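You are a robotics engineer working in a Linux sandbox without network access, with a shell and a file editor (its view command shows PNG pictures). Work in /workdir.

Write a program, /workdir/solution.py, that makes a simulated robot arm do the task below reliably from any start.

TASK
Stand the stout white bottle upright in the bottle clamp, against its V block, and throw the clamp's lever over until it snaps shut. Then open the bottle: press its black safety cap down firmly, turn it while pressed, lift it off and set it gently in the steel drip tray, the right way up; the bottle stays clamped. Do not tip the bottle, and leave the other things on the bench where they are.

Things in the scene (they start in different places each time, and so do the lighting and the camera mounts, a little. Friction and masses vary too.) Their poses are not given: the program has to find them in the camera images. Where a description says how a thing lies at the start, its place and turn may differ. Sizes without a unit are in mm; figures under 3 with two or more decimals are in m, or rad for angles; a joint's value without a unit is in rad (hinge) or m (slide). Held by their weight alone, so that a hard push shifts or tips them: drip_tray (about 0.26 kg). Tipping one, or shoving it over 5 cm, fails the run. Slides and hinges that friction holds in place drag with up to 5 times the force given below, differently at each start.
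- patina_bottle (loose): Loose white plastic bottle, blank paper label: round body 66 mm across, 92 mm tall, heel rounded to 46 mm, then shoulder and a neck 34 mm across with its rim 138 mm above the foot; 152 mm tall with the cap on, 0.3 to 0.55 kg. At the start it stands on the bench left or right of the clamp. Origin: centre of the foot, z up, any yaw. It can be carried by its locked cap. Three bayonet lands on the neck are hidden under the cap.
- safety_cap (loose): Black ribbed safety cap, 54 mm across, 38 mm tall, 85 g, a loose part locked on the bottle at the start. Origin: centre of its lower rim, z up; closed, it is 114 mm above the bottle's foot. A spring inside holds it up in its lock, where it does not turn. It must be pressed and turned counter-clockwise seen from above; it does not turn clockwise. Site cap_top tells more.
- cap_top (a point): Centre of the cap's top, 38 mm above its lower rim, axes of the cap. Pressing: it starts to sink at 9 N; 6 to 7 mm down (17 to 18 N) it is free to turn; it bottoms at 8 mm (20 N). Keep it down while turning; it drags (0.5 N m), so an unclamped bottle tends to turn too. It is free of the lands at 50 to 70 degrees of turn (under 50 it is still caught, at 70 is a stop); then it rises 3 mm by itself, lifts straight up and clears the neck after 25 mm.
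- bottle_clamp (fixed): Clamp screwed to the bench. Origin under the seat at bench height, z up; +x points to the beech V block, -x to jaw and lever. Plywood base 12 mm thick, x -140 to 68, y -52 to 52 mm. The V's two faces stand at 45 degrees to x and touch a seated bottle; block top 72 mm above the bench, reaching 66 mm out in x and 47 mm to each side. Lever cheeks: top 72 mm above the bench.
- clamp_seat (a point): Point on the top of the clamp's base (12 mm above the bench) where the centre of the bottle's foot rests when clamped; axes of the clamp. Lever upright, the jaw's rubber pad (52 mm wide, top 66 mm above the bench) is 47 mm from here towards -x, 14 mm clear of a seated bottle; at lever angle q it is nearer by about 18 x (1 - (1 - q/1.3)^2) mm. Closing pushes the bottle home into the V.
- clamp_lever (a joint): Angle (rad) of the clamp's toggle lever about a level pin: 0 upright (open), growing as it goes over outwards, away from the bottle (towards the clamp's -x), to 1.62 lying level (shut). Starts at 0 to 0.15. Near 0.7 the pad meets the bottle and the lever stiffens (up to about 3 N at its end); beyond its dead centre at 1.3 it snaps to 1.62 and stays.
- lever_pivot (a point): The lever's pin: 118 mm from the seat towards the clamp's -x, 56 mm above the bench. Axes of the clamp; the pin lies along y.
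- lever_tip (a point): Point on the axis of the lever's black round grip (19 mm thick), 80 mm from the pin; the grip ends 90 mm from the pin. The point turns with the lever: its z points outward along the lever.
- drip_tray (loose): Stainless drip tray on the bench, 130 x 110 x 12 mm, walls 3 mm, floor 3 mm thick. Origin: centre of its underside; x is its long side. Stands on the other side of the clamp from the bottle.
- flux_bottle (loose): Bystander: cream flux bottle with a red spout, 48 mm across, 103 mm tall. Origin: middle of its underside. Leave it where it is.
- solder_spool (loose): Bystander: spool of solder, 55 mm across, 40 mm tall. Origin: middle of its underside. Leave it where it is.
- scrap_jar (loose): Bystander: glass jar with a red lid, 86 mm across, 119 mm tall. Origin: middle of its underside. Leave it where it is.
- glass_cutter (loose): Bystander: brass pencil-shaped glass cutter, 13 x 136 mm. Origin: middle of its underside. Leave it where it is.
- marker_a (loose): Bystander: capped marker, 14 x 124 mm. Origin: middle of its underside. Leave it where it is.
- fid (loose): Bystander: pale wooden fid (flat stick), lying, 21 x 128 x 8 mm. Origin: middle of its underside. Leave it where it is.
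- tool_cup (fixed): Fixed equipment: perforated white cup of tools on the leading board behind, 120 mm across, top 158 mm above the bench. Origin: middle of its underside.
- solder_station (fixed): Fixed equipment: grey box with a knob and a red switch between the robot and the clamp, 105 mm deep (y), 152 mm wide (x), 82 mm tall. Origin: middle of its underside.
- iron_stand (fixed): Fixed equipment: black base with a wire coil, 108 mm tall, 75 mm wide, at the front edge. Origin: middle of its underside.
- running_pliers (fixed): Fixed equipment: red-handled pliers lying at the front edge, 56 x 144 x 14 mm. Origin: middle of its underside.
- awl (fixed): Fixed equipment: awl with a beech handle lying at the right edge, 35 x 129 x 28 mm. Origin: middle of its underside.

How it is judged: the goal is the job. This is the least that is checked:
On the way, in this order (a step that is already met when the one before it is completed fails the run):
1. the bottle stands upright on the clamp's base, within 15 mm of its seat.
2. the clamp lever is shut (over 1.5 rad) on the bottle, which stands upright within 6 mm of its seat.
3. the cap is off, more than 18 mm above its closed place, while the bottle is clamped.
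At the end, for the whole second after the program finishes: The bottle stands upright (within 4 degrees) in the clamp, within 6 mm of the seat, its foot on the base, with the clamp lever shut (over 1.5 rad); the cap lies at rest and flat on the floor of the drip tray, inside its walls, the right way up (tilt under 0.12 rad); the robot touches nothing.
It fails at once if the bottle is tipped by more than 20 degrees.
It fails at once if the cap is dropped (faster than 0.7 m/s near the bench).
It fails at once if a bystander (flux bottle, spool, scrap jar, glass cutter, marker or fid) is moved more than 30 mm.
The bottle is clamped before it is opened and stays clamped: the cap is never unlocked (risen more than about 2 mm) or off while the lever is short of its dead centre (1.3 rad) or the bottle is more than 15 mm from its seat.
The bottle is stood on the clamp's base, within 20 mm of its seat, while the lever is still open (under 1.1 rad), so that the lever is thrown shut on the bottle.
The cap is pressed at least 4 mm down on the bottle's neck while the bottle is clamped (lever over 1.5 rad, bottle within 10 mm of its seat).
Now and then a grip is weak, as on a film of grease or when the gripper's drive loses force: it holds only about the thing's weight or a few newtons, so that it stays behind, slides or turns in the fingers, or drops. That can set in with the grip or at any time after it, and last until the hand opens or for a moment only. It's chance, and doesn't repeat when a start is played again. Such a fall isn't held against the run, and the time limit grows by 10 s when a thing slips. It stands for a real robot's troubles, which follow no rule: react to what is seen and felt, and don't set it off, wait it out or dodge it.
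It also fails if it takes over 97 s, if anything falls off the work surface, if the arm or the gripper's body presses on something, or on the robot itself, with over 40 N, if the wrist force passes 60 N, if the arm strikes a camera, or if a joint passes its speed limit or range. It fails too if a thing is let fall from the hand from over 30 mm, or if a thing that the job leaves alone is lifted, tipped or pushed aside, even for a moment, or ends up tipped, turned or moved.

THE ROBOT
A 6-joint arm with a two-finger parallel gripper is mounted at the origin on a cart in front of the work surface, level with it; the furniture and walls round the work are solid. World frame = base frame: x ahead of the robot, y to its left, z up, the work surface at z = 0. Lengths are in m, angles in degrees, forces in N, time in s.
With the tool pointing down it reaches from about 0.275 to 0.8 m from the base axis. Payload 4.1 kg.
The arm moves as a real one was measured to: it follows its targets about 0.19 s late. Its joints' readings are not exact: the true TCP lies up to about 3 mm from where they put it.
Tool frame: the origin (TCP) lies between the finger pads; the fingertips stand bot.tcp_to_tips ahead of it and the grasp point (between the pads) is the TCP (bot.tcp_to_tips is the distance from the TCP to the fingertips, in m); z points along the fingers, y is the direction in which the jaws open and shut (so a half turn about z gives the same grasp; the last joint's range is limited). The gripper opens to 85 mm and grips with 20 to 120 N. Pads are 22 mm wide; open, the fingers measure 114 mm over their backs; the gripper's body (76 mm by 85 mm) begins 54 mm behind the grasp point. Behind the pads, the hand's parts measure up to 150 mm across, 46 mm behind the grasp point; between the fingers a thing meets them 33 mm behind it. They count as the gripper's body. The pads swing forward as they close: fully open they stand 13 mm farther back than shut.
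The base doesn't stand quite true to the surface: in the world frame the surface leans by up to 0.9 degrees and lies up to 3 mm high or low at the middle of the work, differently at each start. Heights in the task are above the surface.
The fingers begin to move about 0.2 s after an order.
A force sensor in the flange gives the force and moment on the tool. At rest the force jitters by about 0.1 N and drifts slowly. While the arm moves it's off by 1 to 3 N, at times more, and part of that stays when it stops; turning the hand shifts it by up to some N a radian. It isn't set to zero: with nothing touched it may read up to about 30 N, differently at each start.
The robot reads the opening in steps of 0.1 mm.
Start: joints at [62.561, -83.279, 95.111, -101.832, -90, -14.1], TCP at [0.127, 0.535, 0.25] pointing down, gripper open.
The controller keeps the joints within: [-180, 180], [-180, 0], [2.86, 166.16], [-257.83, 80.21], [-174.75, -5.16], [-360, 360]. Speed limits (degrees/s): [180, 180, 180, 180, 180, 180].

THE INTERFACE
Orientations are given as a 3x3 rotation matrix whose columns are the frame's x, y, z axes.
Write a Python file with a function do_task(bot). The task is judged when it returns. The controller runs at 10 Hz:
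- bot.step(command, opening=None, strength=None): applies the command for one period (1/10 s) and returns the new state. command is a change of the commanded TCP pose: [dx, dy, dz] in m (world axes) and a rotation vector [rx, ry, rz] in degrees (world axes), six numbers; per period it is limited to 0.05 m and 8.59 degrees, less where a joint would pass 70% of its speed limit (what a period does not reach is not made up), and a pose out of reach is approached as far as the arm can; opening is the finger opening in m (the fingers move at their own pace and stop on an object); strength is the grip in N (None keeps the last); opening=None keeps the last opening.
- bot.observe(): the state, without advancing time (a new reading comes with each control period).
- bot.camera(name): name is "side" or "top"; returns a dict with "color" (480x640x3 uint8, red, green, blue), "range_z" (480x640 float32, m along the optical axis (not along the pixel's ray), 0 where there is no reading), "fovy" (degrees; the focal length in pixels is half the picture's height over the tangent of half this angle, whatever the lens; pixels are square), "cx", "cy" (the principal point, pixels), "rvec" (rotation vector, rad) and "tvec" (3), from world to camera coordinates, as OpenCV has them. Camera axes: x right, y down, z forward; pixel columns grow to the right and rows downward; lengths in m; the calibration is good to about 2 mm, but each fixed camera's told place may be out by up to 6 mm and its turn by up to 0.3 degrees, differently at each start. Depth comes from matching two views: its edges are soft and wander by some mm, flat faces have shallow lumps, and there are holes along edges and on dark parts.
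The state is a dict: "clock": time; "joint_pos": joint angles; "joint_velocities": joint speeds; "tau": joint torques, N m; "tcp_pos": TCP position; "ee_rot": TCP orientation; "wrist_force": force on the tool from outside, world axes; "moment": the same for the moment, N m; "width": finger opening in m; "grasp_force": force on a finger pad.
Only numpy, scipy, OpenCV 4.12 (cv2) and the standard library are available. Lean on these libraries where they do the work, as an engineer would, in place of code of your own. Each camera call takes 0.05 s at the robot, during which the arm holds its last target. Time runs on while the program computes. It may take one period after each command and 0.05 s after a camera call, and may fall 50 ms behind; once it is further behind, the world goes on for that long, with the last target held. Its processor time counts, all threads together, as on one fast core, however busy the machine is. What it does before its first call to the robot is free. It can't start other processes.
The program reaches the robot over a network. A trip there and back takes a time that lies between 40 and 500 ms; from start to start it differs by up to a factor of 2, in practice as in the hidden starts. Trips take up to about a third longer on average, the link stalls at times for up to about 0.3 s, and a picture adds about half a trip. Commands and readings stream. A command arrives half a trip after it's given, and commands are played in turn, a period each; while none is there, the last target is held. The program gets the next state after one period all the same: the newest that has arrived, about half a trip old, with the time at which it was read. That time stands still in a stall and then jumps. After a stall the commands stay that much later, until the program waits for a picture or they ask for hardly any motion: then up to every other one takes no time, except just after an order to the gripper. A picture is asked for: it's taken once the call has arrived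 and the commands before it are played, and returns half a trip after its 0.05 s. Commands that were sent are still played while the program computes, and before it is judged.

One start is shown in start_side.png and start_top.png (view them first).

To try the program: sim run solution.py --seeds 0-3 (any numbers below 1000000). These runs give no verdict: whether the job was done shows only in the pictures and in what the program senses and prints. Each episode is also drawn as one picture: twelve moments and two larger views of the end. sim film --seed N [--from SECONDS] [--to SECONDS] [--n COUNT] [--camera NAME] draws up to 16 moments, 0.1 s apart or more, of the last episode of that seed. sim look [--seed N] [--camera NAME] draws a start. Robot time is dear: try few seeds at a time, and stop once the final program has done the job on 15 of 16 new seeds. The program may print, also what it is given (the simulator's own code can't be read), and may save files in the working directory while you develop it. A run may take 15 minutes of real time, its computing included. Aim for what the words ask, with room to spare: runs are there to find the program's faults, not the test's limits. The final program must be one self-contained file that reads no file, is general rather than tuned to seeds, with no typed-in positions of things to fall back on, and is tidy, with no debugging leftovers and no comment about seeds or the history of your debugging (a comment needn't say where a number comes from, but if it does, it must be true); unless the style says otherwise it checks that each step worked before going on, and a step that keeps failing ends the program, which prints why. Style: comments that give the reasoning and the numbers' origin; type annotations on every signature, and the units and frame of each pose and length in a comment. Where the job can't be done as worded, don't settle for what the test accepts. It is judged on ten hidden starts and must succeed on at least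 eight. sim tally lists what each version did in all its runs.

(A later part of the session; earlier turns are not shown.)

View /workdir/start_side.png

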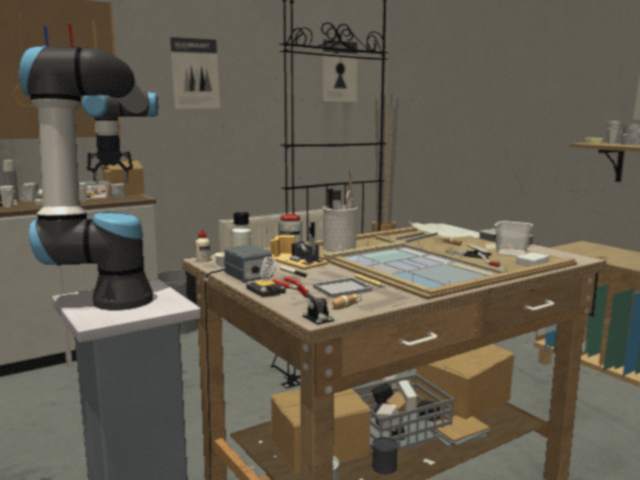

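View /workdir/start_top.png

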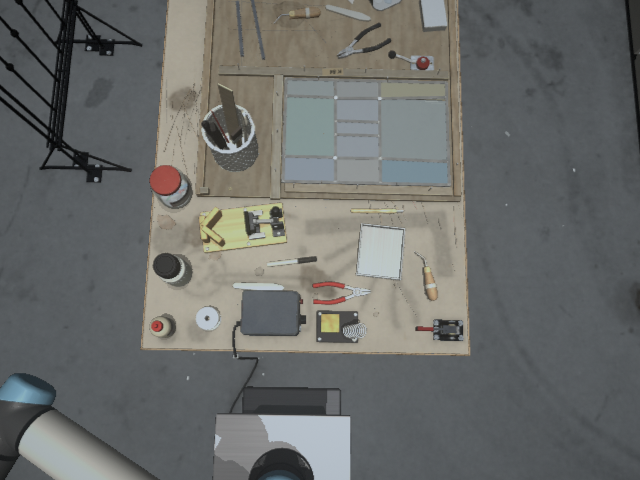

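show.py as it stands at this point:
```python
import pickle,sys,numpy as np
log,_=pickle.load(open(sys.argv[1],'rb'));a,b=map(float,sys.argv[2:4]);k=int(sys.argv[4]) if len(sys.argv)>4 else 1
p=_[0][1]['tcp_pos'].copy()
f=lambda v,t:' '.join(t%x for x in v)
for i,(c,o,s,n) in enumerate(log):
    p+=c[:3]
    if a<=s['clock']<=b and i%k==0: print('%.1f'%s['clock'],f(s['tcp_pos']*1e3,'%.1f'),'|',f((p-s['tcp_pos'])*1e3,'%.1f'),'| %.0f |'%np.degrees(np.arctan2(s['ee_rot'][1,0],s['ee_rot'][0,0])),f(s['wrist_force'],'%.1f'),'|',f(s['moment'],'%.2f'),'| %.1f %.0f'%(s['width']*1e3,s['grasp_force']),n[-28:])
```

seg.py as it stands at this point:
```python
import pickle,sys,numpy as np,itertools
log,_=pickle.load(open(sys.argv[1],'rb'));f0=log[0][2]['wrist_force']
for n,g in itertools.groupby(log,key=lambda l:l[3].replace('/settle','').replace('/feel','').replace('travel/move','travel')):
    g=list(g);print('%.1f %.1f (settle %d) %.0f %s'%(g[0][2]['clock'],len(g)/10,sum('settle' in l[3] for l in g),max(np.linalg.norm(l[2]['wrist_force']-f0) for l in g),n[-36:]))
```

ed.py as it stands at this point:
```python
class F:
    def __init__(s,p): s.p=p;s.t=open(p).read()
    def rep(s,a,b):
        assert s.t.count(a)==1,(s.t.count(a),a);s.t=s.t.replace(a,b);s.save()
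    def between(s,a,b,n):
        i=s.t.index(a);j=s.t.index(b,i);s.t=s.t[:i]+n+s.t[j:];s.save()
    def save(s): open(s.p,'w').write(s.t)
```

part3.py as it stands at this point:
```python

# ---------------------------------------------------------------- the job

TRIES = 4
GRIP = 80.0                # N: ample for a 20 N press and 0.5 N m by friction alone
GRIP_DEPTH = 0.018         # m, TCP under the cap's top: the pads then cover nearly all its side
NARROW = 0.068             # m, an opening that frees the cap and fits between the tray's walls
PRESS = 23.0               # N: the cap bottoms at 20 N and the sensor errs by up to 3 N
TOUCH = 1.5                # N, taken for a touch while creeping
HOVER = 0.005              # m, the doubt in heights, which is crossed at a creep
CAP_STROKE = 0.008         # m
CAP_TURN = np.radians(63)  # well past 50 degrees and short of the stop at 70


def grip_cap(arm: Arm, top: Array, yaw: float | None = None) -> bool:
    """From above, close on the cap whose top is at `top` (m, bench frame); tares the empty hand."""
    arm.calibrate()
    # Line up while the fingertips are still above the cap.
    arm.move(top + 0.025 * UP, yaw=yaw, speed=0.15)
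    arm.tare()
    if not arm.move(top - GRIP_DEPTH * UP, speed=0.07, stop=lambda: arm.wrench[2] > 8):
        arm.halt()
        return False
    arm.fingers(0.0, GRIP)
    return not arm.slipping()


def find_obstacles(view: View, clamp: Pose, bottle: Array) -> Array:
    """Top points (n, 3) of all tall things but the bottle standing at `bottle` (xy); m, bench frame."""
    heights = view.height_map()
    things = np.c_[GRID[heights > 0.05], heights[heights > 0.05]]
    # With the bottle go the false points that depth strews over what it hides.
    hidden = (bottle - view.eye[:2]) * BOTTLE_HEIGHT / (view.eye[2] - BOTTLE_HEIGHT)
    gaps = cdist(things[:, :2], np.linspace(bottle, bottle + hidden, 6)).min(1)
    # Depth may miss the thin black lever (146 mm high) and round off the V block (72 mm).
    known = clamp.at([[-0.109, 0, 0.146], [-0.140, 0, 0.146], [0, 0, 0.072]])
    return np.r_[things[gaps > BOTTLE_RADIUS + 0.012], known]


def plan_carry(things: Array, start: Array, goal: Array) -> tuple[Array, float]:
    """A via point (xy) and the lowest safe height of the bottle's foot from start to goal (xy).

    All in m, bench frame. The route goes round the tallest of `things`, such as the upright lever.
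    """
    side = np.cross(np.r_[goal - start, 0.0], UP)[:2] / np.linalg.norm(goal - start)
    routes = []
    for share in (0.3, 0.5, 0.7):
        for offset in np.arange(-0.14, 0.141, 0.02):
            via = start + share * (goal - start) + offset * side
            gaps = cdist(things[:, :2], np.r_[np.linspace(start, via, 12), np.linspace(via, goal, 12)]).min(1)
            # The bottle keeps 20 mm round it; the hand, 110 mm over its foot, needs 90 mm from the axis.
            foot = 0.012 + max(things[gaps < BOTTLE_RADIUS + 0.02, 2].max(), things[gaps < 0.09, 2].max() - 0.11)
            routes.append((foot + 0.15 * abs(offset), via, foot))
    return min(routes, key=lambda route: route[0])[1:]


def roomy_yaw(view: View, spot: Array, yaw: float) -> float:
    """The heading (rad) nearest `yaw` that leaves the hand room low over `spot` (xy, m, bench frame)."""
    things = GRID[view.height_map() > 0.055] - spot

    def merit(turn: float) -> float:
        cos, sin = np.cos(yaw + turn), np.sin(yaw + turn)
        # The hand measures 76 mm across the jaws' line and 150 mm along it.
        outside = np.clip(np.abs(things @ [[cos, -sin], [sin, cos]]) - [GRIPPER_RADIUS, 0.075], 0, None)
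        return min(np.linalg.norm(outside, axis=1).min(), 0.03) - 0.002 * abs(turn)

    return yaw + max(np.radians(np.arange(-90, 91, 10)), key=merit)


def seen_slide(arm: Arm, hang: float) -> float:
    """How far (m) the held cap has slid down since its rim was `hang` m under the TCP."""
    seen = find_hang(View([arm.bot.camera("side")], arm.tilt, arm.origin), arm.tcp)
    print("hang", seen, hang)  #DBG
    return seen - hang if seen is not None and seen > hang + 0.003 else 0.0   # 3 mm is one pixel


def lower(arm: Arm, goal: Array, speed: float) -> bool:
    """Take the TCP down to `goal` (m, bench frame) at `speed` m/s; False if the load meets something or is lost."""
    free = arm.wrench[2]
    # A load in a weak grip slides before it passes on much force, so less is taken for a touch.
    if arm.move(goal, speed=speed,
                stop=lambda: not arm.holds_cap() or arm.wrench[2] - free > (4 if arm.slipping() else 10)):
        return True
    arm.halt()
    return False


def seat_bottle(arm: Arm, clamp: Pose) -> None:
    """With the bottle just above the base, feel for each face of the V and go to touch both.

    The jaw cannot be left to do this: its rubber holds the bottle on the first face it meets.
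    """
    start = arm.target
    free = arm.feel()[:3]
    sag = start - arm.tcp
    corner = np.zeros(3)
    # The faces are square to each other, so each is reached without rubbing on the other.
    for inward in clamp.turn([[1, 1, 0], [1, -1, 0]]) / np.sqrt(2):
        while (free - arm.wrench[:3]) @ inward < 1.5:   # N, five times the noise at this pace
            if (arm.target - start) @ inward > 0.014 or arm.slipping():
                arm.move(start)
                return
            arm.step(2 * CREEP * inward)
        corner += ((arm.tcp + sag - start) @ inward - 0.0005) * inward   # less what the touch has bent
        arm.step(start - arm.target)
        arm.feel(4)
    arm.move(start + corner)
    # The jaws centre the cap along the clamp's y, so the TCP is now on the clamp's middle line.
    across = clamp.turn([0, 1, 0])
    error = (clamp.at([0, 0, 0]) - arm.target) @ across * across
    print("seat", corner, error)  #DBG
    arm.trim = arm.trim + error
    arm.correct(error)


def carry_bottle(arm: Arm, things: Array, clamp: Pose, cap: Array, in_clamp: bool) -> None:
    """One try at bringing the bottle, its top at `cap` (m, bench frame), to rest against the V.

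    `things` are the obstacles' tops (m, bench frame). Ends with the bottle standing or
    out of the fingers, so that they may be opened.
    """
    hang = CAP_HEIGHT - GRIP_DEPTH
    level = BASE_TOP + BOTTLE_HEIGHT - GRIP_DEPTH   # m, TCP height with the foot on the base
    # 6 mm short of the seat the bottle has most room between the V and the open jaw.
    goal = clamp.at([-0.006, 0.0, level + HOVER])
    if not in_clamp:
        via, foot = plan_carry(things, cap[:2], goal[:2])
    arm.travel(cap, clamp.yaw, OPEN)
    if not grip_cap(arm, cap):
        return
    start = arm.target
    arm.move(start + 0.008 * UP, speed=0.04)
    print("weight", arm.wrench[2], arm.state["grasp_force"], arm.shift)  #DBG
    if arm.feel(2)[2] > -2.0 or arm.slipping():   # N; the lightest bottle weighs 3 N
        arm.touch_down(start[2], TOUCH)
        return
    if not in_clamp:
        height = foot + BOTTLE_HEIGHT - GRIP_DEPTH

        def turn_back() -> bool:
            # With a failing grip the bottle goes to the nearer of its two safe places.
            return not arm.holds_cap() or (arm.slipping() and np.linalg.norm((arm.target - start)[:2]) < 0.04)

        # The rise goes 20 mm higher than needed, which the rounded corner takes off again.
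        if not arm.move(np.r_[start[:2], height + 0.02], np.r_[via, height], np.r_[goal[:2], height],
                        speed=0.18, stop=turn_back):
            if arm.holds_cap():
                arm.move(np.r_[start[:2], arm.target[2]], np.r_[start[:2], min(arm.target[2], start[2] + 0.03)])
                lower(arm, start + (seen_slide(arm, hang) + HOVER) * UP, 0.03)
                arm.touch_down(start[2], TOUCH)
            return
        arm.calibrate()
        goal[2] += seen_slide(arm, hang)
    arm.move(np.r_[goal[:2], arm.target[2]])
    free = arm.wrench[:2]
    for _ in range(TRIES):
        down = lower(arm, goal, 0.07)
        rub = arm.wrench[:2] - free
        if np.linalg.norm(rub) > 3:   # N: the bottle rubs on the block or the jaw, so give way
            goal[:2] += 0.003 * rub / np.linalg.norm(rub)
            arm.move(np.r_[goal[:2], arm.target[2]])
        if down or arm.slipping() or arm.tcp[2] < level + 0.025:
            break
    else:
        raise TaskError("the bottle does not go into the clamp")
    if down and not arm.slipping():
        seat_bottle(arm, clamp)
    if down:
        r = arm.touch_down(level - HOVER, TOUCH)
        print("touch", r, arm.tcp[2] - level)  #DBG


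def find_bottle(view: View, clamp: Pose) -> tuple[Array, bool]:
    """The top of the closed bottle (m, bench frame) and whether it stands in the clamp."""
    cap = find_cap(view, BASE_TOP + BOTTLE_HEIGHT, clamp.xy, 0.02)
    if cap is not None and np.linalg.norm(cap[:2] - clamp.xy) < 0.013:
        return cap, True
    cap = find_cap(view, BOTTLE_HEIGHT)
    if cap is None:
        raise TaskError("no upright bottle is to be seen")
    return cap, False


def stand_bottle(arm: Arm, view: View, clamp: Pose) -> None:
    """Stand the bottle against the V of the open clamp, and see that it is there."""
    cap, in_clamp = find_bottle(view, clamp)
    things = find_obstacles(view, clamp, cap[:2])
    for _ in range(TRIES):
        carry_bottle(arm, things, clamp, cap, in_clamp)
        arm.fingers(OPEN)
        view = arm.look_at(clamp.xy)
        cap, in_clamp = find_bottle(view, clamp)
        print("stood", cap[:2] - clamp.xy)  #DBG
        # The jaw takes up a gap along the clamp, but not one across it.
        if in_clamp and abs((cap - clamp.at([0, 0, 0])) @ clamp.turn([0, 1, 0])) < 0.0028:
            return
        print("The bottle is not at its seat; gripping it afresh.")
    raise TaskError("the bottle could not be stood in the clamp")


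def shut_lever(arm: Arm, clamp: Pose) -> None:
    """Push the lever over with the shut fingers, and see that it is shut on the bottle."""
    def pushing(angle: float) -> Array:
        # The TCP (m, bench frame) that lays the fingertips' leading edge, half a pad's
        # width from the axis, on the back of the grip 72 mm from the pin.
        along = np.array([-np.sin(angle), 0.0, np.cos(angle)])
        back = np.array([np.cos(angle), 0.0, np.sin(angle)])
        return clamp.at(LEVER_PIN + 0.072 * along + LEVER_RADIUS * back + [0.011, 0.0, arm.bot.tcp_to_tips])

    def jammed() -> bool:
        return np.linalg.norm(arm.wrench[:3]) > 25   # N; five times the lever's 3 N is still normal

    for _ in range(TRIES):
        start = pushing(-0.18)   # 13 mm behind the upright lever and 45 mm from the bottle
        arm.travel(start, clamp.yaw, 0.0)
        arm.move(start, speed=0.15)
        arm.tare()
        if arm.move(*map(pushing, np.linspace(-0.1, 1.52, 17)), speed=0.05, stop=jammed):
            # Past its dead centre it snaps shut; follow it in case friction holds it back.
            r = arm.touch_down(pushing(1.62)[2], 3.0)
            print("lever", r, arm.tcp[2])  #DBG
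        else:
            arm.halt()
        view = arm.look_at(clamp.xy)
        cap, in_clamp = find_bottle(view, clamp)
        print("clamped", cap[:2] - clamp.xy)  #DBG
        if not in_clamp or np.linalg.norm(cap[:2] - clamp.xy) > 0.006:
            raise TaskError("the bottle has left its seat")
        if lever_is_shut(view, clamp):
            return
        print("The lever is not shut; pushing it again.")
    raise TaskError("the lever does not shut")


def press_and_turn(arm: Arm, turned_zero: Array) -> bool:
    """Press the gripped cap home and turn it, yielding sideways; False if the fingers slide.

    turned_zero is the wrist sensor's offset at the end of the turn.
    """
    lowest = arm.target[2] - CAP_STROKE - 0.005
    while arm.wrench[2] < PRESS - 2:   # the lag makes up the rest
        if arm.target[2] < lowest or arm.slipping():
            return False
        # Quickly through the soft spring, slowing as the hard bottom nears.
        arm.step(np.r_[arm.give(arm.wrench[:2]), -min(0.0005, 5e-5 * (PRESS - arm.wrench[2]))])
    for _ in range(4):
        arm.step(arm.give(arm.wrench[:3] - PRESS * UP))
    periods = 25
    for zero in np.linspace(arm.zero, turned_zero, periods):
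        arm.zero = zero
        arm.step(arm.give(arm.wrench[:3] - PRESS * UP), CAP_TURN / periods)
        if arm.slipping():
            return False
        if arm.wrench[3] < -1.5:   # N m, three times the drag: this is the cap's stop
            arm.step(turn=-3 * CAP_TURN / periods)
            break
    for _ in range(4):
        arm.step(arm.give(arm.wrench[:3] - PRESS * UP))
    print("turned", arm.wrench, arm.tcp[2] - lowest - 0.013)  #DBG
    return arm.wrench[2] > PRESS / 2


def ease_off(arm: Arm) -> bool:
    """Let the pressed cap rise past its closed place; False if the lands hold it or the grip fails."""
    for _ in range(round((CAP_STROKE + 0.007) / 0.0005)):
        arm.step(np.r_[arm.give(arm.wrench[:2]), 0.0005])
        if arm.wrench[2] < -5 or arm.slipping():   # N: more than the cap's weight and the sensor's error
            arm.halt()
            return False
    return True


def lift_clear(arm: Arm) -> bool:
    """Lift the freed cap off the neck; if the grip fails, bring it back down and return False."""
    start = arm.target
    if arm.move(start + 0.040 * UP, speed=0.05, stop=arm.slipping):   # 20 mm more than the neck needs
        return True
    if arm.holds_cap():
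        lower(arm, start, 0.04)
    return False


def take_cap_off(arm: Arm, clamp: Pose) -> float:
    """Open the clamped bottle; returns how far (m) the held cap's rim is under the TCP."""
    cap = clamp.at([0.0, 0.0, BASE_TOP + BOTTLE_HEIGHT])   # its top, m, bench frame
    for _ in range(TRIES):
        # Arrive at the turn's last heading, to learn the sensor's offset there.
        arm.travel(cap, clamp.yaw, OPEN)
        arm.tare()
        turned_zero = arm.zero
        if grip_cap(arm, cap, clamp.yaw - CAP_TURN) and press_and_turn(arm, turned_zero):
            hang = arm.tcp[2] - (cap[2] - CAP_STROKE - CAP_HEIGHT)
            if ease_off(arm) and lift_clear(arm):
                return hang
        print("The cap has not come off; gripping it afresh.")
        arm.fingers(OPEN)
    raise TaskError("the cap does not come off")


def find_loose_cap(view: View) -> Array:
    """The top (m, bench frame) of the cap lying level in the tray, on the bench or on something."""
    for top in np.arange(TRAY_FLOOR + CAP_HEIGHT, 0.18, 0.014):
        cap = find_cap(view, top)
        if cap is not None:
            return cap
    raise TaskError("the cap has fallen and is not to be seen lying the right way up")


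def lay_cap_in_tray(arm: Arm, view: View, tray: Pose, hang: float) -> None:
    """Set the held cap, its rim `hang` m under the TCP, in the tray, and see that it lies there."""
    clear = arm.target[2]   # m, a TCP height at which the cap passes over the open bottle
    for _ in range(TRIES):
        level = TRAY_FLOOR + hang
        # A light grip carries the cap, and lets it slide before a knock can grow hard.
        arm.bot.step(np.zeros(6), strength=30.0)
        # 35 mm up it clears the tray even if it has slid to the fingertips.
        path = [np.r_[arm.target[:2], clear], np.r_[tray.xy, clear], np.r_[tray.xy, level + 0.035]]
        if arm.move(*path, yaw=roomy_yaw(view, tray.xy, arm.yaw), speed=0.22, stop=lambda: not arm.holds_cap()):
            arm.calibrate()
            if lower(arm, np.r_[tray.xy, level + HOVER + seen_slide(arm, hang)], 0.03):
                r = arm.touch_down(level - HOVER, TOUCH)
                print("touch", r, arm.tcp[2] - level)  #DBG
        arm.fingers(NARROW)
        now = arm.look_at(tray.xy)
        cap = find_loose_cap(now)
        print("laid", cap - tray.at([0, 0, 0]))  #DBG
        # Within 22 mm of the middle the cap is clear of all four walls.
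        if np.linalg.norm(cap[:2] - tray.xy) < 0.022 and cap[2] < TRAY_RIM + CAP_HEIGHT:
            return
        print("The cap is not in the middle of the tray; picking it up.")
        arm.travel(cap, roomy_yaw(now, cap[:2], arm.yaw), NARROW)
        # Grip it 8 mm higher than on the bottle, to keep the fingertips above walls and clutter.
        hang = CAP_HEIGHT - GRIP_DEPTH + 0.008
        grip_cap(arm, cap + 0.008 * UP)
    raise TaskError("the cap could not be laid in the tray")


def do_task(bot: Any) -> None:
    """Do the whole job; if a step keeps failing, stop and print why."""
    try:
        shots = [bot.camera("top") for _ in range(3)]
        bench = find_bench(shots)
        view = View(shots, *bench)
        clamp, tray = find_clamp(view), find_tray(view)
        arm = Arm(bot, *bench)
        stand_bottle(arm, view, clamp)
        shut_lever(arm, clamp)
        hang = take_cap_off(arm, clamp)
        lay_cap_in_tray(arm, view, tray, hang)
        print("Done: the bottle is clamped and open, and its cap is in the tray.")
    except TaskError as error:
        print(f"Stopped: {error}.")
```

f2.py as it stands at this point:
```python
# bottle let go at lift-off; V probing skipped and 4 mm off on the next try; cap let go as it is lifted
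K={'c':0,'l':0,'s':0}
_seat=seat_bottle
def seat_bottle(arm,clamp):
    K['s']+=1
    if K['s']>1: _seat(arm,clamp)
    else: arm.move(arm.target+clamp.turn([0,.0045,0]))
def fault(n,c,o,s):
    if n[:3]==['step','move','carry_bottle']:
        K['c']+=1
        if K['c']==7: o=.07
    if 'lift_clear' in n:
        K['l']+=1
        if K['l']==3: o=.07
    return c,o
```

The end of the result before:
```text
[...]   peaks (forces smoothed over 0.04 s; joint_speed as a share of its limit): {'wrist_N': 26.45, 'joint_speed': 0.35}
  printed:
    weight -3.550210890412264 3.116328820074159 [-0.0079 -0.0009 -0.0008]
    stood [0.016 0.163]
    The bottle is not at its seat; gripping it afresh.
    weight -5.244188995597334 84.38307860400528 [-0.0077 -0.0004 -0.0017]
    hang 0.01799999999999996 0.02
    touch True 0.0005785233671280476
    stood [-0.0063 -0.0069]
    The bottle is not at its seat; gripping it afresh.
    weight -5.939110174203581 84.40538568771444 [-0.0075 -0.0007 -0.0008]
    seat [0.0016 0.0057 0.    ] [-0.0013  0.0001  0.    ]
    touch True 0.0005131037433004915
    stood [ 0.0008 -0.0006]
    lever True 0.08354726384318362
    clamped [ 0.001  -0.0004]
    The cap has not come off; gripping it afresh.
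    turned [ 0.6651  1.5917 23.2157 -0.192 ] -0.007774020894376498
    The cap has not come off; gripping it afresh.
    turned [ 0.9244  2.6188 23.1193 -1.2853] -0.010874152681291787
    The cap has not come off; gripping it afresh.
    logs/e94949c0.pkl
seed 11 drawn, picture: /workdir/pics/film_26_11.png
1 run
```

```bash
cd /workdir; python3 show.py logs/f6219990.pkl 52 82 4 | grep -v travel | cut -d' ' -f1,4- | sed 's/take_cap_off//'; echo; python3 seg.py logs/e94949c0.pkl | awk '{print $1,$2,$5,$6}' | grep -E 'fingers|press|ease|lift'; python3 show.py logs/e94949c0.pkl 6.5 11 2| cut -d' ' -f1,4-;  python3 show.py logs/e94949c0.pkl 100 114 3 | grep -v travel| cut -d' ' -f1,4-
```

```text
52.2 137.3 | -1.0 0.1 -0.4 | 97 | 6.1 17.4 28.4 | -0.46 -0.52 0.48 | 52.8 84 /ease_off
52.6 139.0 | -0.8 0.1 -0.1 | 97 | 5.9 16.7 23.9 | -0.49 -0.63 0.48 | 52.8 84 /ease_off
53.0 139.7 | -0.2 0.1 1.1 | 97 | 11.0 16.8 6.4 | -0.55 -1.95 0.46 | 52.7 84 /ease_off
53.4 140.0 | -0.0 0.0 -0.1 | 97 | 11.0 16.6 0.7 | -0.60 -2.05 0.46 | 52.7 86 cap_off/ease_off/halt/settle
53.8 139.8 | 0.0 0.0 0.0 | 97 | 3.5 17.4 10.4 | -0.58 -0.26 0.59 | 69.2 0 /fingers
55.4 217.7 | 0.0 -0.0 0.0 | 97 | 3.5 16.7 10.2 | -0.54 -0.26 0.56 | 85.0 0 /tare/feel
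55.9 217.7 | -0.0 0.0 -1.7 | 97 | 3.2 16.5 10.2 | -0.55 -0.26 0.58 | 85.0 0 /grip_cap/move
56.3 212.8 | -0.2 0.1 -7.1 | 87 | 4.3 17.6 10.4 | -0.62 -0.21 0.54 | 85.0 0 /grip_cap/move
56.7 201.4 | -0.2 0.1 -7.8 | 63 | 3.2 17.6 11.1 | -0.74 -0.11 0.32 | 85.0 0 /grip_cap/move
57.1 190.7 | -0.1 0.0 -3.1 | 41 | 4.5 18.4 11.3 | -0.78 0.07 0.13 | 85.0 0 /grip_cap/move
57.5 187.6 | -0.0 0.0 -0.1 | 34 | 4.5 18.8 11.2 | -0.78 0.10 0.05 | 85.0 0 cap_off/grip_cap/move/settle
57.9 187.5 | 0.0 0.0 0.0 | 34 | 3.9 18.8 10.9 | -0.77 0.10 0.06 | 85.0 0 e_cap_off/grip_cap/tare/feel
58.3 186.6 | -0.1 0.1 -6.4 | 34 | 4.6 18.6 10.7 | -0.77 0.12 0.07 | 85.0 0 /grip_cap/move
58.7 172.1 | -0.2 0.2 -15.3 | 34 | 3.8 19.3 11.2 | -0.78 0.11 0.06 | 85.0 0 /grip_cap/move
59.1 151.0 | -0.1 0.1 -6.4 | 34 | 3.8 18.8 10.4 | -0.76 0.10 0.05 | 85.0 0 /grip_cap/move
59.5 144.7 | 0.0 0.0 -0.2 | 34 | 4.0 19.0 10.8 | -0.78 0.12 0.05 | 85.0 0 cap_off/grip_cap/move/settle
59.9 144.6 | -0.0 0.0 0.0 | 34 | 4.0 18.8 10.9 | -0.78 0.11 0.05 | 70.5 0 ake_cap_off/grip_cap/fingers
60.3 145.0 | -0.1 -0.2 -0.9 | 34 | 0.4 20.8 18.3 | -0.04 1.12 0.09 | 52.5 82 /press_and_turn
60.7 144.4 | -0.4 -0.1 -2.2 | 34 | -1.9 20.5 26.4 | -0.20 1.76 0.10 | 52.5 83 /press_and_turn
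61.1 142.9 | -0.6 -0.1 -2.2 | 34 | -1.2 20.2 28.0 | -0.30 1.53 0.10 | 52.5 83 /press_and_turn
61.5 141.8 | -0.8 -0.1 -2.1 | 34 | 0.2 19.6 29.4 | -0.36 1.29 0.11 | 52.5 83 /press_and_turn
61.9 141.5 | -1.0 -0.0 -2.2 | 34 | -1.8 19.1 37.0 | -0.38 1.81 0.12 | 52.5 84 /press_and_turn
62.3 141.5 | -1.2 -0.0 -2.0 | 34 | 0.4 19.8 35.3 | -0.34 1.20 -0.00 | 52.5 84 /press_and_turn
62.7 141.5 | -1.2 0.0 -2.0 | 43 | 4.5 20.0 32.5 | -0.42 0.11 -0.01 | 52.5 83 /press_and_turn
63.1 141.5 | -1.2 0.1 -2.1 | 53 | 3.7 18.8 33.1 | -0.53 0.07 0.10 | 52.5 83 /press_and_turn
63.5 141.5 | -1.2 0.1 -2.1 | 63 | 4.7 18.6 33.0 | -0.52 0.01 0.22 | 52.5 83 /press_and_turn
63.9 141.5 | -1.0 0.0 -2.0 | 73 | 0.4 20.1 36.1 | -0.14 1.02 -0.56 | 52.5 83 /press_and_turn
64.3 141.5 | -1.1 0.1 -2.0 | 83 | 0.9 19.2 34.4 | -0.19 0.69 -0.56 | 52.5 83 /press_and_turn
64.7 141.5 | -1.1 0.2 -1.9 | 93 | 1.9 18.0 33.3 | -0.33 0.47 -0.46 | 52.5 83 /press_and_turn
65.1 141.5 | -1.1 0.2 -1.4 | 97 | 2.8 18.0 32.6 | -0.48 0.18 -0.40 | 52.5 83 /ease_off
65.5 142.0 | -0.8 0.2 0.1 | 97 | 7.9 17.7 20.1 | -0.65 -1.06 -0.37 | 52.5 82 /ease_off
65.9 143.6 | -0.5 0.2 0.5 | 97 | 8.0 16.6 16.2 | -0.77 -1.07 -0.38 | 52.5 82 /ease_off
66.3 145.4 | -0.4 0.2 0.7 | 97 | 7.4 16.5 14.8 | -0.82 -0.94 -0.35 | 52.5 83 /ease_off
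66.7 147.1 | -0.2 0.2 1.0 | 97 | 7.3 16.6 11.6 | -0.84 -0.88 -0.33 | 52.5 83 /ease_off
67.1 148.9 | -0.1 0.2 1.2 | 97 | 7.0 16.2 8.7 | -0.84 -0.83 -0.31 | 52.5 83 /ease_off
67.5 150.5 | 0.1 0.2 1.6 | 97 | 8.0 16.2 3.4 | -0.86 -1.15 -0.30 | 52.5 85 /ease_off
67.9 150.8 | -0.1 0.1 -0.3 | 97 | 5.3 16.9 10.2 | -0.71 -0.43 -0.28 | 52.4 86 cap_off/ease_off/halt/settle
68.3 150.5 | -0.0 0.0 0.0 | 97 | 3.1 17.1 10.6 | -0.57 -0.28 0.57 | 67.8 0 /fingers
69.9 218.5 | 0.0 -0.0 0.0 | 97 | 3.5 16.8 10.2 | -0.55 -0.24 0.56 | 85.0 0 /tare/feel
70.5 218.0 | -0.0 0.0 -3.3 | 96 | 3.4 16.8 10.5 | -0.55 -0.24 0.57 | 85.0 0 /grip_cap/move
70.9 210.8 | -0.0 0.2 -8.2 | 82 | 4.0 17.1 11.5 | -0.66 -0.18 0.52 | 85.0 0 /grip_cap/move
71.3 198.1 | -0.0 0.1 -7.5 | 56 | 4.1 18.2 10.8 | -0.75 -0.04 0.29 | 85.0 0 /grip_cap/move
71.7 188.4 | 0.0 0.0 -1.7 | 37 | 4.0 18.6 11.2 | -0.78 0.07 0.08 | 85.0 0 cap_off/grip_cap/move/settle
72.1 186.8 | 0.0 -0.0 -0.0 | 34 | 3.5 18.8 10.9 | -0.78 0.10 0.03 | 85.0 0 cap_off/grip_cap/move/settle
72.5 186.7 | 0.0 -0.0 0.0 | 34 | 3.6 18.9 11.0 | -0.77 0.12 0.05 | 85.0 0 e_cap_off/grip_cap/tare/feel
72.9 183.9 | -0.1 0.1 -9.4 | 34 | 3.9 19.0 11.7 | -0.79 0.09 0.05 | 85.0 0 /grip_cap/move
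73.3 165.5 | -0.2 0.2 -14.4 | 34 | 3.3 19.0 10.8 | -0.78 0.11 0.06 | 85.0 0 /grip_cap/move
73.7 147.0 | -0.0 0.0 -3.2 | 34 | 4.0 18.6 11.1 | -0.78 0.11 0.07 | 85.0 0 cap_off/grip_cap/move/settle
74.1 143.8 | 0.0 0.0 -0.0 | 34 | 4.0 18.8 11.2 | -0.78 0.12 0.05 | 85.0 0 ake_cap_off/grip_cap/fingers
74.5 143.7 | -0.0 0.0 0.0 | 34 | 4.0 19.0 11.0 | -0.78 0.11 0.06 | 54.9 0 ake_cap_off/grip_cap/fingers
74.9 144.0 | -0.1 0.0 -1.2 | 34 | 2.1 18.9 15.8 | -0.75 0.66 0.02 | 52.9 83 /press_and_turn
75.3 142.5 | -0.2 0.0 -1.7 | 34 | 1.7 18.7 18.0 | -0.78 0.74 0.02 | 52.9 83 /press_and_turn
75.7 140.7 | -0.3 0.0 -1.9 | 34 | 1.3 19.0 20.3 | -0.80 0.84 0.03 | 52.9 83 /press_and_turn
76.1 138.9 | -0.4 0.1 -2.1 | 34 | 0.7 18.9 22.3 | -0.81 0.90 0.01 | 52.9 83 /press_and_turn
76.5 137.1 | -0.6 0.1 -2.3 | 34 | 0.9 18.3 24.4 | -0.82 0.91 0.02 | 52.9 83 /press_and_turn
76.9 135.3 | -0.7 0.1 -2.4 | 34 | 1.3 18.7 26.5 | -0.81 0.90 0.02 | 52.9 83 /press_and_turn
77.3 133.9 | -0.8 0.1 -2.3 | 34 | 1.4 18.4 28.4 | -0.79 0.86 0.02 | 52.9 83 /press_and_turn
77.7 132.9 | -0.9 0.1 -2.2 | 34 | 2.1 18.7 29.6 | -0.79 0.81 0.03 | 52.9 84 /press_and_turn
78.1 130.9 | -0.0 0.0 -0.2 | 34 | 3.7 19.1 11.1 | -0.79 0.11 0.03 | 69.4 0 /fingers
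80.5 217.8 | 0.0 -0.0 -0.0 | 97 | 3.4 17.5 10.9 | -0.57 -0.28 0.59 | 85.0 0 /tare/feel
81.0 217.7 | -0.0 0.0 -1.7 | 97 | 3.0 17.5 10.7 | -0.57 -0.28 0.59 | 85.0 0 /grip_cap/move
81.4 212.7 | -0.1 0.1 -7.1 | 87 | 3.0 17.3 11.5 | -0.64 -0.24 0.54 | 85.0 0 /grip_cap/move
81.8 201.5 | -0.1 0.1 -8.1 | 63 | 3.3 16.9 11.3 | -0.74 -0.10 0.35 | 85.0 0 /grip_cap/move

6.6 0.7 7 bottle/carry_bottle/grip_cap/fingers
10.8 0.4 1 stand_bottle/fingers
19.6 0.7 6 bottle/carry_bottle/grip_cap/fingers
29.8 0.6 5 stand_bottle/fingers
38.3 0.7 6 bottle/carry_bottle/grip_cap/fingers
48.4 0.6 1 stand_bottle/fingers
71.7 0.7 12 take_cap_off/grip_cap/fingers
72.4 0.2 7 take_cap_off/press_and_turn
72.6 0.6 7 take_cap_off/fingers
79.6 0.7 12 take_cap_off/grip_cap/fingers
80.3 6.6 27 take_cap_off/press_and_turn
86.9 3.0 24 take_cap_off/ease_off
89.9 0.6 1 take_cap_off/lift_clear/move
90.5 0.2 1 take_cap_off/fingers
96.2 0.7 8 take_cap_off/grip_cap/fingers
96.9 6.4 27 take_cap_off/press_and_turn
103.3 2.4 24 take_cap_off/ease_off
105.7 0.5 9 take_cap_off/ease_off/halt
106.2 0.6 4 take_cap_off/fingers
112.4 0.7 8 take_cap_off/grip_cap/fingers
113.1 4.0 28 take_cap_off/press_and_turn
6.5 127.0 | -0.0 0.0 -0.2 | 87 | -8.1 5.2 -5.4 | -0.06 -0.04 0.07 | 85.0 0 _bottle/grip_cap/move/settle
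6.7 126.8 | -0.0 -0.0 -0.0 | 87 | -8.1 5.3 -5.3 | -0.05 -0.03 0.08 | 85.0 0 arry_bottle/grip_cap/fingers
6.9 126.8 | -0.0 -0.0 -0.0 | 87 | -8.1 5.1 -5.3 | -0.06 -0.05 0.08 | 70.5 0 arry_bottle/grip_cap/fingers
7.1 127.2 | -0.1 -0.1 -0.4 | 87 | -10.2 5.5 0.2 | -0.06 0.65 0.07 | 52.8 82 arry_bottle/grip_cap/fingers
7.3 127.2 | -0.1 -0.1 0.1 | 87 | -10.4 5.4 0.1 | -0.08 0.62 0.09 | 52.8 82 and_bottle/carry_bottle/move
7.5 127.4 | 0.1 -0.0 2.6 | 87 | -9.4 5.4 -4.9 | -0.03 0.44 0.08 | 52.8 83 and_bottle/carry_bottle/move
7.7 128.6 | 0.3 0.1 4.6 | 87 | -7.8 5.1 -11.2 | -0.05 -0.05 0.07 | 52.8 84 and_bottle/carry_bottle/move
7.9 131.6 | 0.3 0.1 3.2 | 87 | -8.0 5.0 -12.1 | -0.07 -0.04 0.08 | 52.5 84 and_bottle/carry_bottle/move
8.1 133.6 | 0.3 0.1 1.2 | 87 | -8.5 5.0 -9.0 | -0.08 0.12 0.06 | 53.9 3 tle/carry_bottle/move/settle
8.3 134.7 | -0.0 -0.0 0.1 | 87 | -7.7 4.6 -6.3 | -0.07 -0.05 0.06 | 70.0 0 and_bottle/carry_bottle/feel
8.5 134.8 | -0.0 0.0 0.0 | 87 | -7.5 4.7 -6.5 | -0.07 -0.04 0.08 | 70.0 0 carry_bottle/touch_down/feel
8.7 134.8 | -0.0 0.0 -0.3 | 87 | -7.5 4.5 -6.5 | -0.07 -0.03 0.07 | 70.0 0 ttle/carry_bottle/touch_down
8.9 134.6 | 0.0 -0.0 -0.7 | 87 | -7.5 4.6 -6.6 | -0.06 -0.04 0.07 | 70.0 0 ttle/carry_bottle/touch_down
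9.1 134.1 | -0.0 -0.0 -0.8 | 87 | -7.6 4.2 -6.3 | -0.07 -0.03 0.07 | 70.0 0 ttle/carry_bottle/touch_down
9.3 133.5 | -0.0 -0.0 -0.8 | 87 | -7.6 4.5 -5.9 | -0.05 -0.04 0.07 | 70.0 0 ttle/carry_bottle/touch_down
9.5 132.9 | -0.0 0.0 -0.8 | 87 | -7.6 4.6 -6.1 | -0.05 -0.04 0.07 | 70.0 0 ttle/carry_bottle/touch_down
9.7 132.3 | -0.0 -0.0 -0.8 | 87 | -7.9 4.7 -5.6 | -0.05 -0.04 0.07 | 70.0 0 ttle/carry_bottle/touch_down
9.9 131.7 | -0.0 -0.0 -0.8 | 87 | -8.2 5.0 -5.4 | -0.06 -0.04 0.08 | 70.0 0 ttle/carry_bottle/touch_down
10.1 131.1 | -0.0 0.0 -0.8 | 87 | -8.2 5.6 -5.2 | -0.06 -0.04 0.07 | 70.0 0 ttle/carry_bottle/touch_down
10.3 130.5 | 0.0 -0.0 -0.8 | 87 | -7.8 5.1 -4.9 | -0.05 -0.04 0.07 | 70.0 0 ttle/carry_bottle/touch_down
10.5 130.0 | 0.0 0.0 0.6 | 87 | -7.8 5.4 -5.3 | -0.05 -0.04 0.08 | 70.0 0 carry_bottle/touch_down/feel
10.7 130.5 | -0.0 0.0 0.1 | 87 | -7.8 5.1 -5.4 | -0.05 -0.05 0.06 | 70.0 0 carry_bottle/touch_down/feel
10.9 130.6 | -0.0 0.0 0.0 | 87 | -7.9 4.9 -5.5 | -0.07 -0.05 0.07 | 70.0 0 stand_bottle/fingers
100.2 130.3 | -1.1 -0.0 -2.1 | 24 | -14.2 6.7 19.9 | 0.39 1.19 0.17 | 52.9 85 take_cap_off/press_and_turn
100.5 130.3 | -1.2 -0.0 -2.0 | 24 | -12.5 7.0 19.1 | 0.42 0.80 0.10 | 52.9 84 take_cap_off/press_and_turn
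100.8 130.3 | -1.2 -0.2 -2.0 | 30 | -9.5 10.3 17.0 | 1.37 0.22 -0.63 | 52.9 83 take_cap_off/press_and_turn
101.1 130.2 | -1.2 -0.4 -1.9 | 37 | -9.5 11.9 16.5 | 1.86 0.29 -1.05 | 52.9 83 take_cap_off/press_and_turn
101.4 130.3 | -1.2 -0.3 -2.0 | 45 | -8.5 10.7 16.8 | 1.68 0.14 -1.07 | 52.9 83 take_cap_off/press_and_turn
101.7 130.3 | -1.2 -0.2 -2.0 | 52 | -8.0 10.1 16.4 | 1.47 0.05 -1.10 | 52.9 83 take_cap_off/press_and_turn
102.0 130.2 | -1.2 -0.2 -2.0 | 60 | -8.4 9.5 16.3 | 1.33 0.04 -1.12 | 52.9 83 take_cap_off/press_and_turn
102.3 130.2 | -1.2 -0.1 -2.0 | 68 | -7.6 9.6 16.4 | 1.22 0.01 -1.14 | 52.9 83 take_cap_off/press_and_turn
102.6 130.2 | -1.2 -0.1 -2.0 | 75 | -8.3 8.9 17.8 | 1.11 0.11 -1.15 | 52.9 83 take_cap_off/press_and_turn
102.9 130.2 | -1.2 -0.1 -2.0 | 83 | -7.7 7.9 16.4 | 1.00 0.03 -1.18 | 52.9 83 take_cap_off/press_and_turn
103.2 130.2 | -1.2 -0.0 -2.0 | 87 | -7.0 8.3 16.9 | 0.90 0.03 -1.21 | 52.9 83 take_cap_off/press_and_turn
103.5 130.3 | -1.1 0.0 -0.6 | 87 | -5.1 7.8 12.2 | 0.76 -0.48 -1.17 | 52.9 82 take_cap_off/ease_off
103.8 130.9 | -0.7 0.1 0.3 | 87 | -2.6 7.1 1.7 | 0.54 -1.04 -1.10 | 52.9 82 take_cap_off/ease_off
104.1 131.9 | -0.4 0.1 0.8 | 87 | -3.5 6.2 -3.0 | 0.35 -0.82 -1.02 | 52.9 83 take_cap_off/ease_off
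104.4 133.2 | -0.2 0.1 1.1 | 87 | -3.6 5.2 -5.8 | 0.24 -0.72 -1.02 | 52.9 83 take_cap_off/ease_off
104.7 134.5 | -0.1 0.1 1.3 | 87 | -4.5 5.1 -7.2 | 0.20 -0.56 -1.01 | 52.9 84 take_cap_off/ease_off
105.0 135.8 | 0.0 0.1 1.4 | 87 | -5.1 5.7 -8.6 | 0.16 -0.50 -1.03 | 52.8 84 take_cap_off/ease_off
105.3 137.1 | 0.1 0.1 1.6 | 87 | -5.3 5.6 -9.7 | 0.12 -0.45 -1.02 | 52.8 84 take_cap_off/ease_off
105.6 138.5 | 0.2 0.1 1.7 | 87 | -6.1 5.2 -11.9 | 0.09 -0.40 -0.96 | 52.8 84 take_cap_off/ease_off
105.9 139.1 | -0.0 0.0 -0.6 | 87 | -6.0 5.3 -10.5 | 0.09 -0.40 -0.97 | 52.8 85 cap_off/ease_off/halt/settle
106.2 138.8 | -0.1 0.1 -0.3 | 87 | -9.1 5.1 -2.4 | 0.04 0.40 -0.97 | 52.8 86 take_cap_off/fingers
106.5 138.5 | -0.0 0.0 -0.0 | 87 | -8.1 5.2 -5.8 | -0.06 -0.05 0.06 | 67.0 0 take_cap_off/fingers
108.3 215.1 | -0.0 -0.0 -0.0 | 87 | -8.2 5.2 -6.0 | -0.06 -0.04 0.07 | 85.0 0 take_cap_off/tare/feel
108.8 214.6 | 0.0 -0.0 -3.3 | 86 | -7.2 4.8 -6.1 | -0.06 -0.04 0.07 | 85.0 0 take_cap_off/grip_cap/move
109.1 210.1 | 0.1 -0.0 -7.6 | 77 | -7.7 4.9 -5.9 | -0.06 -0.03 0.09 | 85.0 0 take_cap_off/grip_cap/move
109.4 201.4 | 0.1 -0.0 -8.3 | 59 | -7.8 3.7 -5.8 | -0.05 -0.02 0.11 | 85.0 0 take_cap_off/grip_cap/move
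109.7 192.0 | 0.1 -0.0 -6.5 | 41 | -9.5 5.8 -5.8 | -0.05 -0.00 0.13 | 85.0 0 take_cap_off/grip_cap/move
110.0 185.4 | 0.0 -0.0 -1.8 | 28 | -9.6 5.4 -6.0 | -0.03 0.00 0.12 | 85.0 0 cap_off/grip_cap/move/settle
110.3 183.7 | 0.0 0.0 -0.1 | 24 | -10.0 5.9 -5.4 | -0.03 0.01 0.11 | 85.0 0 cap_off/grip_cap/move/settle
110.6 183.6 | 0.0 -0.0 0.0 | 24 | -9.8 6.0 -5.4 | -0.03 0.00 0.12 | 85.0 0 e_cap_off/grip_cap/tare/feel
110.9 183.6 | -0.0 -0.0 -1.2 | 24 | -9.7 5.8 -5.3 | -0.05 0.00 0.12 | 85.0 0 take_cap_off/grip_cap/move
111.2 181.1 | -0.0 -0.1 -9.8 | 24 | -9.7 5.5 -5.0 | -0.05 0.01 0.11 | 85.0 0 take_cap_off/grip_cap/move
111.5 168.7 | -0.0 -0.1 -15.8 | 24 | -10.0 6.3 -5.5 | -0.04 0.03 0.11 | 85.0 0 take_cap_off/grip_cap/move
111.8 151.6 | 0.0 -0.1 -9.8 | 24 | -8.8 5.4 -5.7 | -0.05 0.01 0.12 | 85.0 0 take_cap_off/grip_cap/move
112.1 142.1 | 0.0 0.0 -1.4 | 24 | -9.5 6.0 -6.0 | -0.04 0.02 0.12 | 85.0 0 cap_off/grip_cap/move/settle
112.4 140.7 | -0.0 0.0 -0.1 | 24 | -9.5 5.9 -5.7 | -0.04 0.02 0.12 | 85.0 0 ake_cap_off/grip_cap/fingers
112.7 140.6 | -0.0 -0.0 0.0 | 24 | -9.6 5.7 -5.6 | -0.05 0.01 0.11 | 70.5 0 ake_cap_off/grip_cap/fingers
113.0 140.9 | -0.0 -0.4 -0.3 | 24 | -11.4 8.7 -0.9 | 0.86 0.61 0.11 | 52.8 83 ake_cap_off/grip_cap/fingers
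113.3 140.6 | -0.1 -0.3 -1.5 | 24 | -12.2 8.7 0.5 | 0.88 0.76 0.10 | 52.8 83 take_cap_off/press_and_turn
113.6 139.4 | -0.2 -0.3 -1.8 | 24 | -12.5 9.1 2.0 | 0.86 0.82 0.11 | 52.8 83 take_cap_off/press_and_turn
113.9 138.1 | -0.3 -0.2 -1.9 | 24 | -12.6 8.6 3.5 | 0.73 0.86 0.11 | 52.8 83 take_cap_off/press_and_turn
```

```bash
cd /workdir; python3 - <<'E'
from ed import F
f=F('part3.py')
f.rep('GRIP_DEPTH = 0.018 ','GRIP_DEPTH = 0.017 ')
f.between('def grip_cap','def find_obstacles','''def straddle_cap(arm: Arm, top: Array, yaw: float | None = None) -> None:
    """From above, bring the open fingers round the cap, at `yaw` (rad); tares the empty hand.

    top is the centre of the cap's top, m, bench frame.
    """
    for _ in range(2):
        arm.calibrate()
        # Line up while the fingertips are still above the cap.
        arm.move(top + 0.025 * UP, yaw=yaw, speed=0.15)
        arm.tare()
        if arm.move(top - GRIP_DEPTH * UP, speed=0.07, stop=lambda: arm.wrench[2] > 8):   # N
            return
        arm.halt()
    raise TaskError("the fingers meet something on their way down round the cap")


def pick_up_bottle(arm: Arm) -> bool:
    """Grip the straddled cap and just lift the bottle; False, hand open, if its weight is never felt."""
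    start = arm.target
    for _ in range(2):
        arm.fingers(0.0, GRIP)
        # The lightest bottle weighs 3 N.
        if arm.move(start + 0.008 * UP, speed=0.04, stop=arm.slipping) and arm.feel(2)[2] < -2.0:
            return True
        print("The bottle has not come up with the hand; gripping it afresh.")
        if arm.holds_cap():
            arm.touch_down(start[2], TOUCH)
        arm.fingers(OPEN)
        arm.move(start)
    return False


''')
f.between('    if not grip_cap(arm, cap):','    if not in_clamp:\n        height','''    straddle_cap(arm, cap)
    start = arm.target
    if not pick_up_bottle(arm):
        return
''')
f.rep('''    lowest = arm.target[2] - CAP_STROKE - 0.005
''','''    # m; a freed cap stands 3 mm higher, and the target leads the pressed hand by up to 5 mm.
    lowest = arm.target[2] - CAP_STROKE - 0.008
''')
f.rep('lowest - 0.013)','lowest - 0.016)')
f.between('        if arm.wrench[3] < -1.5:','    print("turned"','''        # N m: more than the cap's drag, less than what turns the clamped bottle (about 1.1).
        if arm.wrench[3] < -0.8:
            break
    for _ in range(5):
        arm.step(arm.give(arm.wrench[:3] - PRESS * UP), unwind(arm))
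''')
f.rep('def press_and_turn','''def unwind(arm: Arm) -> float:
    """One period's turn (rad) back from the cap's stop, on which it would bind when lifted."""
    return -np.radians(0.5) if arm.wrench[3] < -0.4 else 0.0   # N m


def press_and_turn''')
f.rep("arm.step(np.r_[arm.give(arm.wrench[:2]), 0.0005])","arm.step(np.r_[arm.give(arm.wrench[:2]), 0.0005], unwind(arm))")
f.between('    for _ in range(TRIES):\n        # Arrive at','    raise TaskError("the cap does not come off")','''    # Arrive at the turn's last heading, to learn the sensor's offset there.
    arm.travel(cap, clamp.yaw, OPEN)
    arm.tare()
    turned_zero = arm.zero
    straddle_cap(arm, cap, clamp.yaw - CAP_TURN)
    turned = False
    for _ in range(TRIES):
        arm.fingers(0.0, GRIP)
        hang = CAP_HEIGHT - GRIP_DEPTH
        if not turned:
            turned = press_and_turn(arm, turned_zero)
            hang = arm.tcp[2] - (cap[2] - CAP_STROKE - CAP_HEIGHT)
        if turned:
            risen = ease_off(arm)
            if risen and lift_clear(arm):
                return hang
            turned = risen or arm.slipping()   # what stays down in a sound grip needs more turning
        print("The cap has not come off; gripping it afresh.")
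        arm.fingers(OPEN)
        if turned:
            arm.move(cap + (0.003 - GRIP_DEPTH) * UP, speed=0.1)   # a freed cap rises 3 mm
        else:
            arm.move(cap - GRIP_DEPTH * UP, yaw=clamp.yaw - CAP_TURN, speed=0.1)
        arm.tare()
''')
f.rep("        level = TRAY_FLOOR + hang\n","        level = TRAY_FLOOR + max(hang, arm.bot.tcp_to_tips)   # m, TCP height at which it lands\n")
f.rep("        grip_cap(arm, cap + 0.008 * UP)\n","        straddle_cap(arm, cap + 0.008 * UP)\n        arm.fingers(0.0)\n")
f=F('f2.py');f.rep("'carry_bottle']","'pick_up_bottle']");f.rep("K['s']>1","K['s']>0")
E
cat part1.py part2.py part3.py f1.py wrap.py > dev.py; sim run dev.py --seeds 10;cat part1.py part2.py part3.py f2.py wrap.py > dev.py; sim run dev.py --seeds 11
```

```text
seed 10: ran (89.92 s, 0.72 s of it while the program computed)
  peaks (forces smoothed over 0.04 s; joint_speed as a share of its limit): {'wrist_N': 25.99, 'joint_speed': 0.35}
  printed:
    hang 0.01599999999999996 0.020999999999999998
    seat [-0.0003  0.0057  0.    ] [-0.0004 -0.0001  0.    ]
    touch True -0.0019044162978049672
    stood [0.0009 0.0008]
    lever True 0.0868370332609665
    clamped [0.0009 0.001 ]
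    turned [ 0.2188 -0.0391 22.6918 -0.153 ] -0.007886309088296253
    The cap has not come off; gripping it afresh.
    turned [-2.8471  2.2219 23.6918 -0.7039] -0.0030994571929616327
    laid [ 0.0501 -0.0191  0.041 ]
    The cap is not in the middle of the tray; picking it up.
    hang 0.01599999999999996 0.028999999999999998
    touch True -0.0021949436764930053
    laid [ 0.001  -0.0039  0.041 ]
    Done: the bottle is clamped and open, and its cap is in the tray.
    logs/f6219990.pkl
seed 10 drawn, picture: /workdir/pics/film_27_10.png
1 run
seed 11: ran (90.07 s, 0.7 s of it while the program computed)
  peaks (forces smoothed over 0.04 s; joint_speed as a share of its limit): {'wrist_N': 26.28, 'joint_speed': 0.35}
  printed:
    The bottle has not come up with the hand; gripping it afresh.
    The bottle has not come up with the hand; gripping it afresh.
    stood [0.0148 0.1632]
    The bottle is not at its seat; gripping it afresh.
    hang 0.01799999999999996 0.020999999999999998
    seat [0.0025 0.0057 0.    ] [-0.0022  0.0001  0.    ]
    touch True -0.00027761055608188645
    stood [ 0.0007 -0.0009]
    lever True 0.08291078018171757
    clamped [ 0.0004 -0.0006]
    turned [-3.4279  3.1243 24.1499 -0.2526] -0.0073201613148700245
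    The cap has not come off; gripping it afresh.
    hang 0.020999999999999963 0.020999999999999998
    touch True 0.00061055172998703
    laid [ 0.0012 -0.0023  0.041 ]
    Done: the bottle is clamped and open, and its cap is in the tray.
    logs/e94949c0.pkl
seed 11 drawn, picture: /workdir/pics/film_28_11.png
1 run
```

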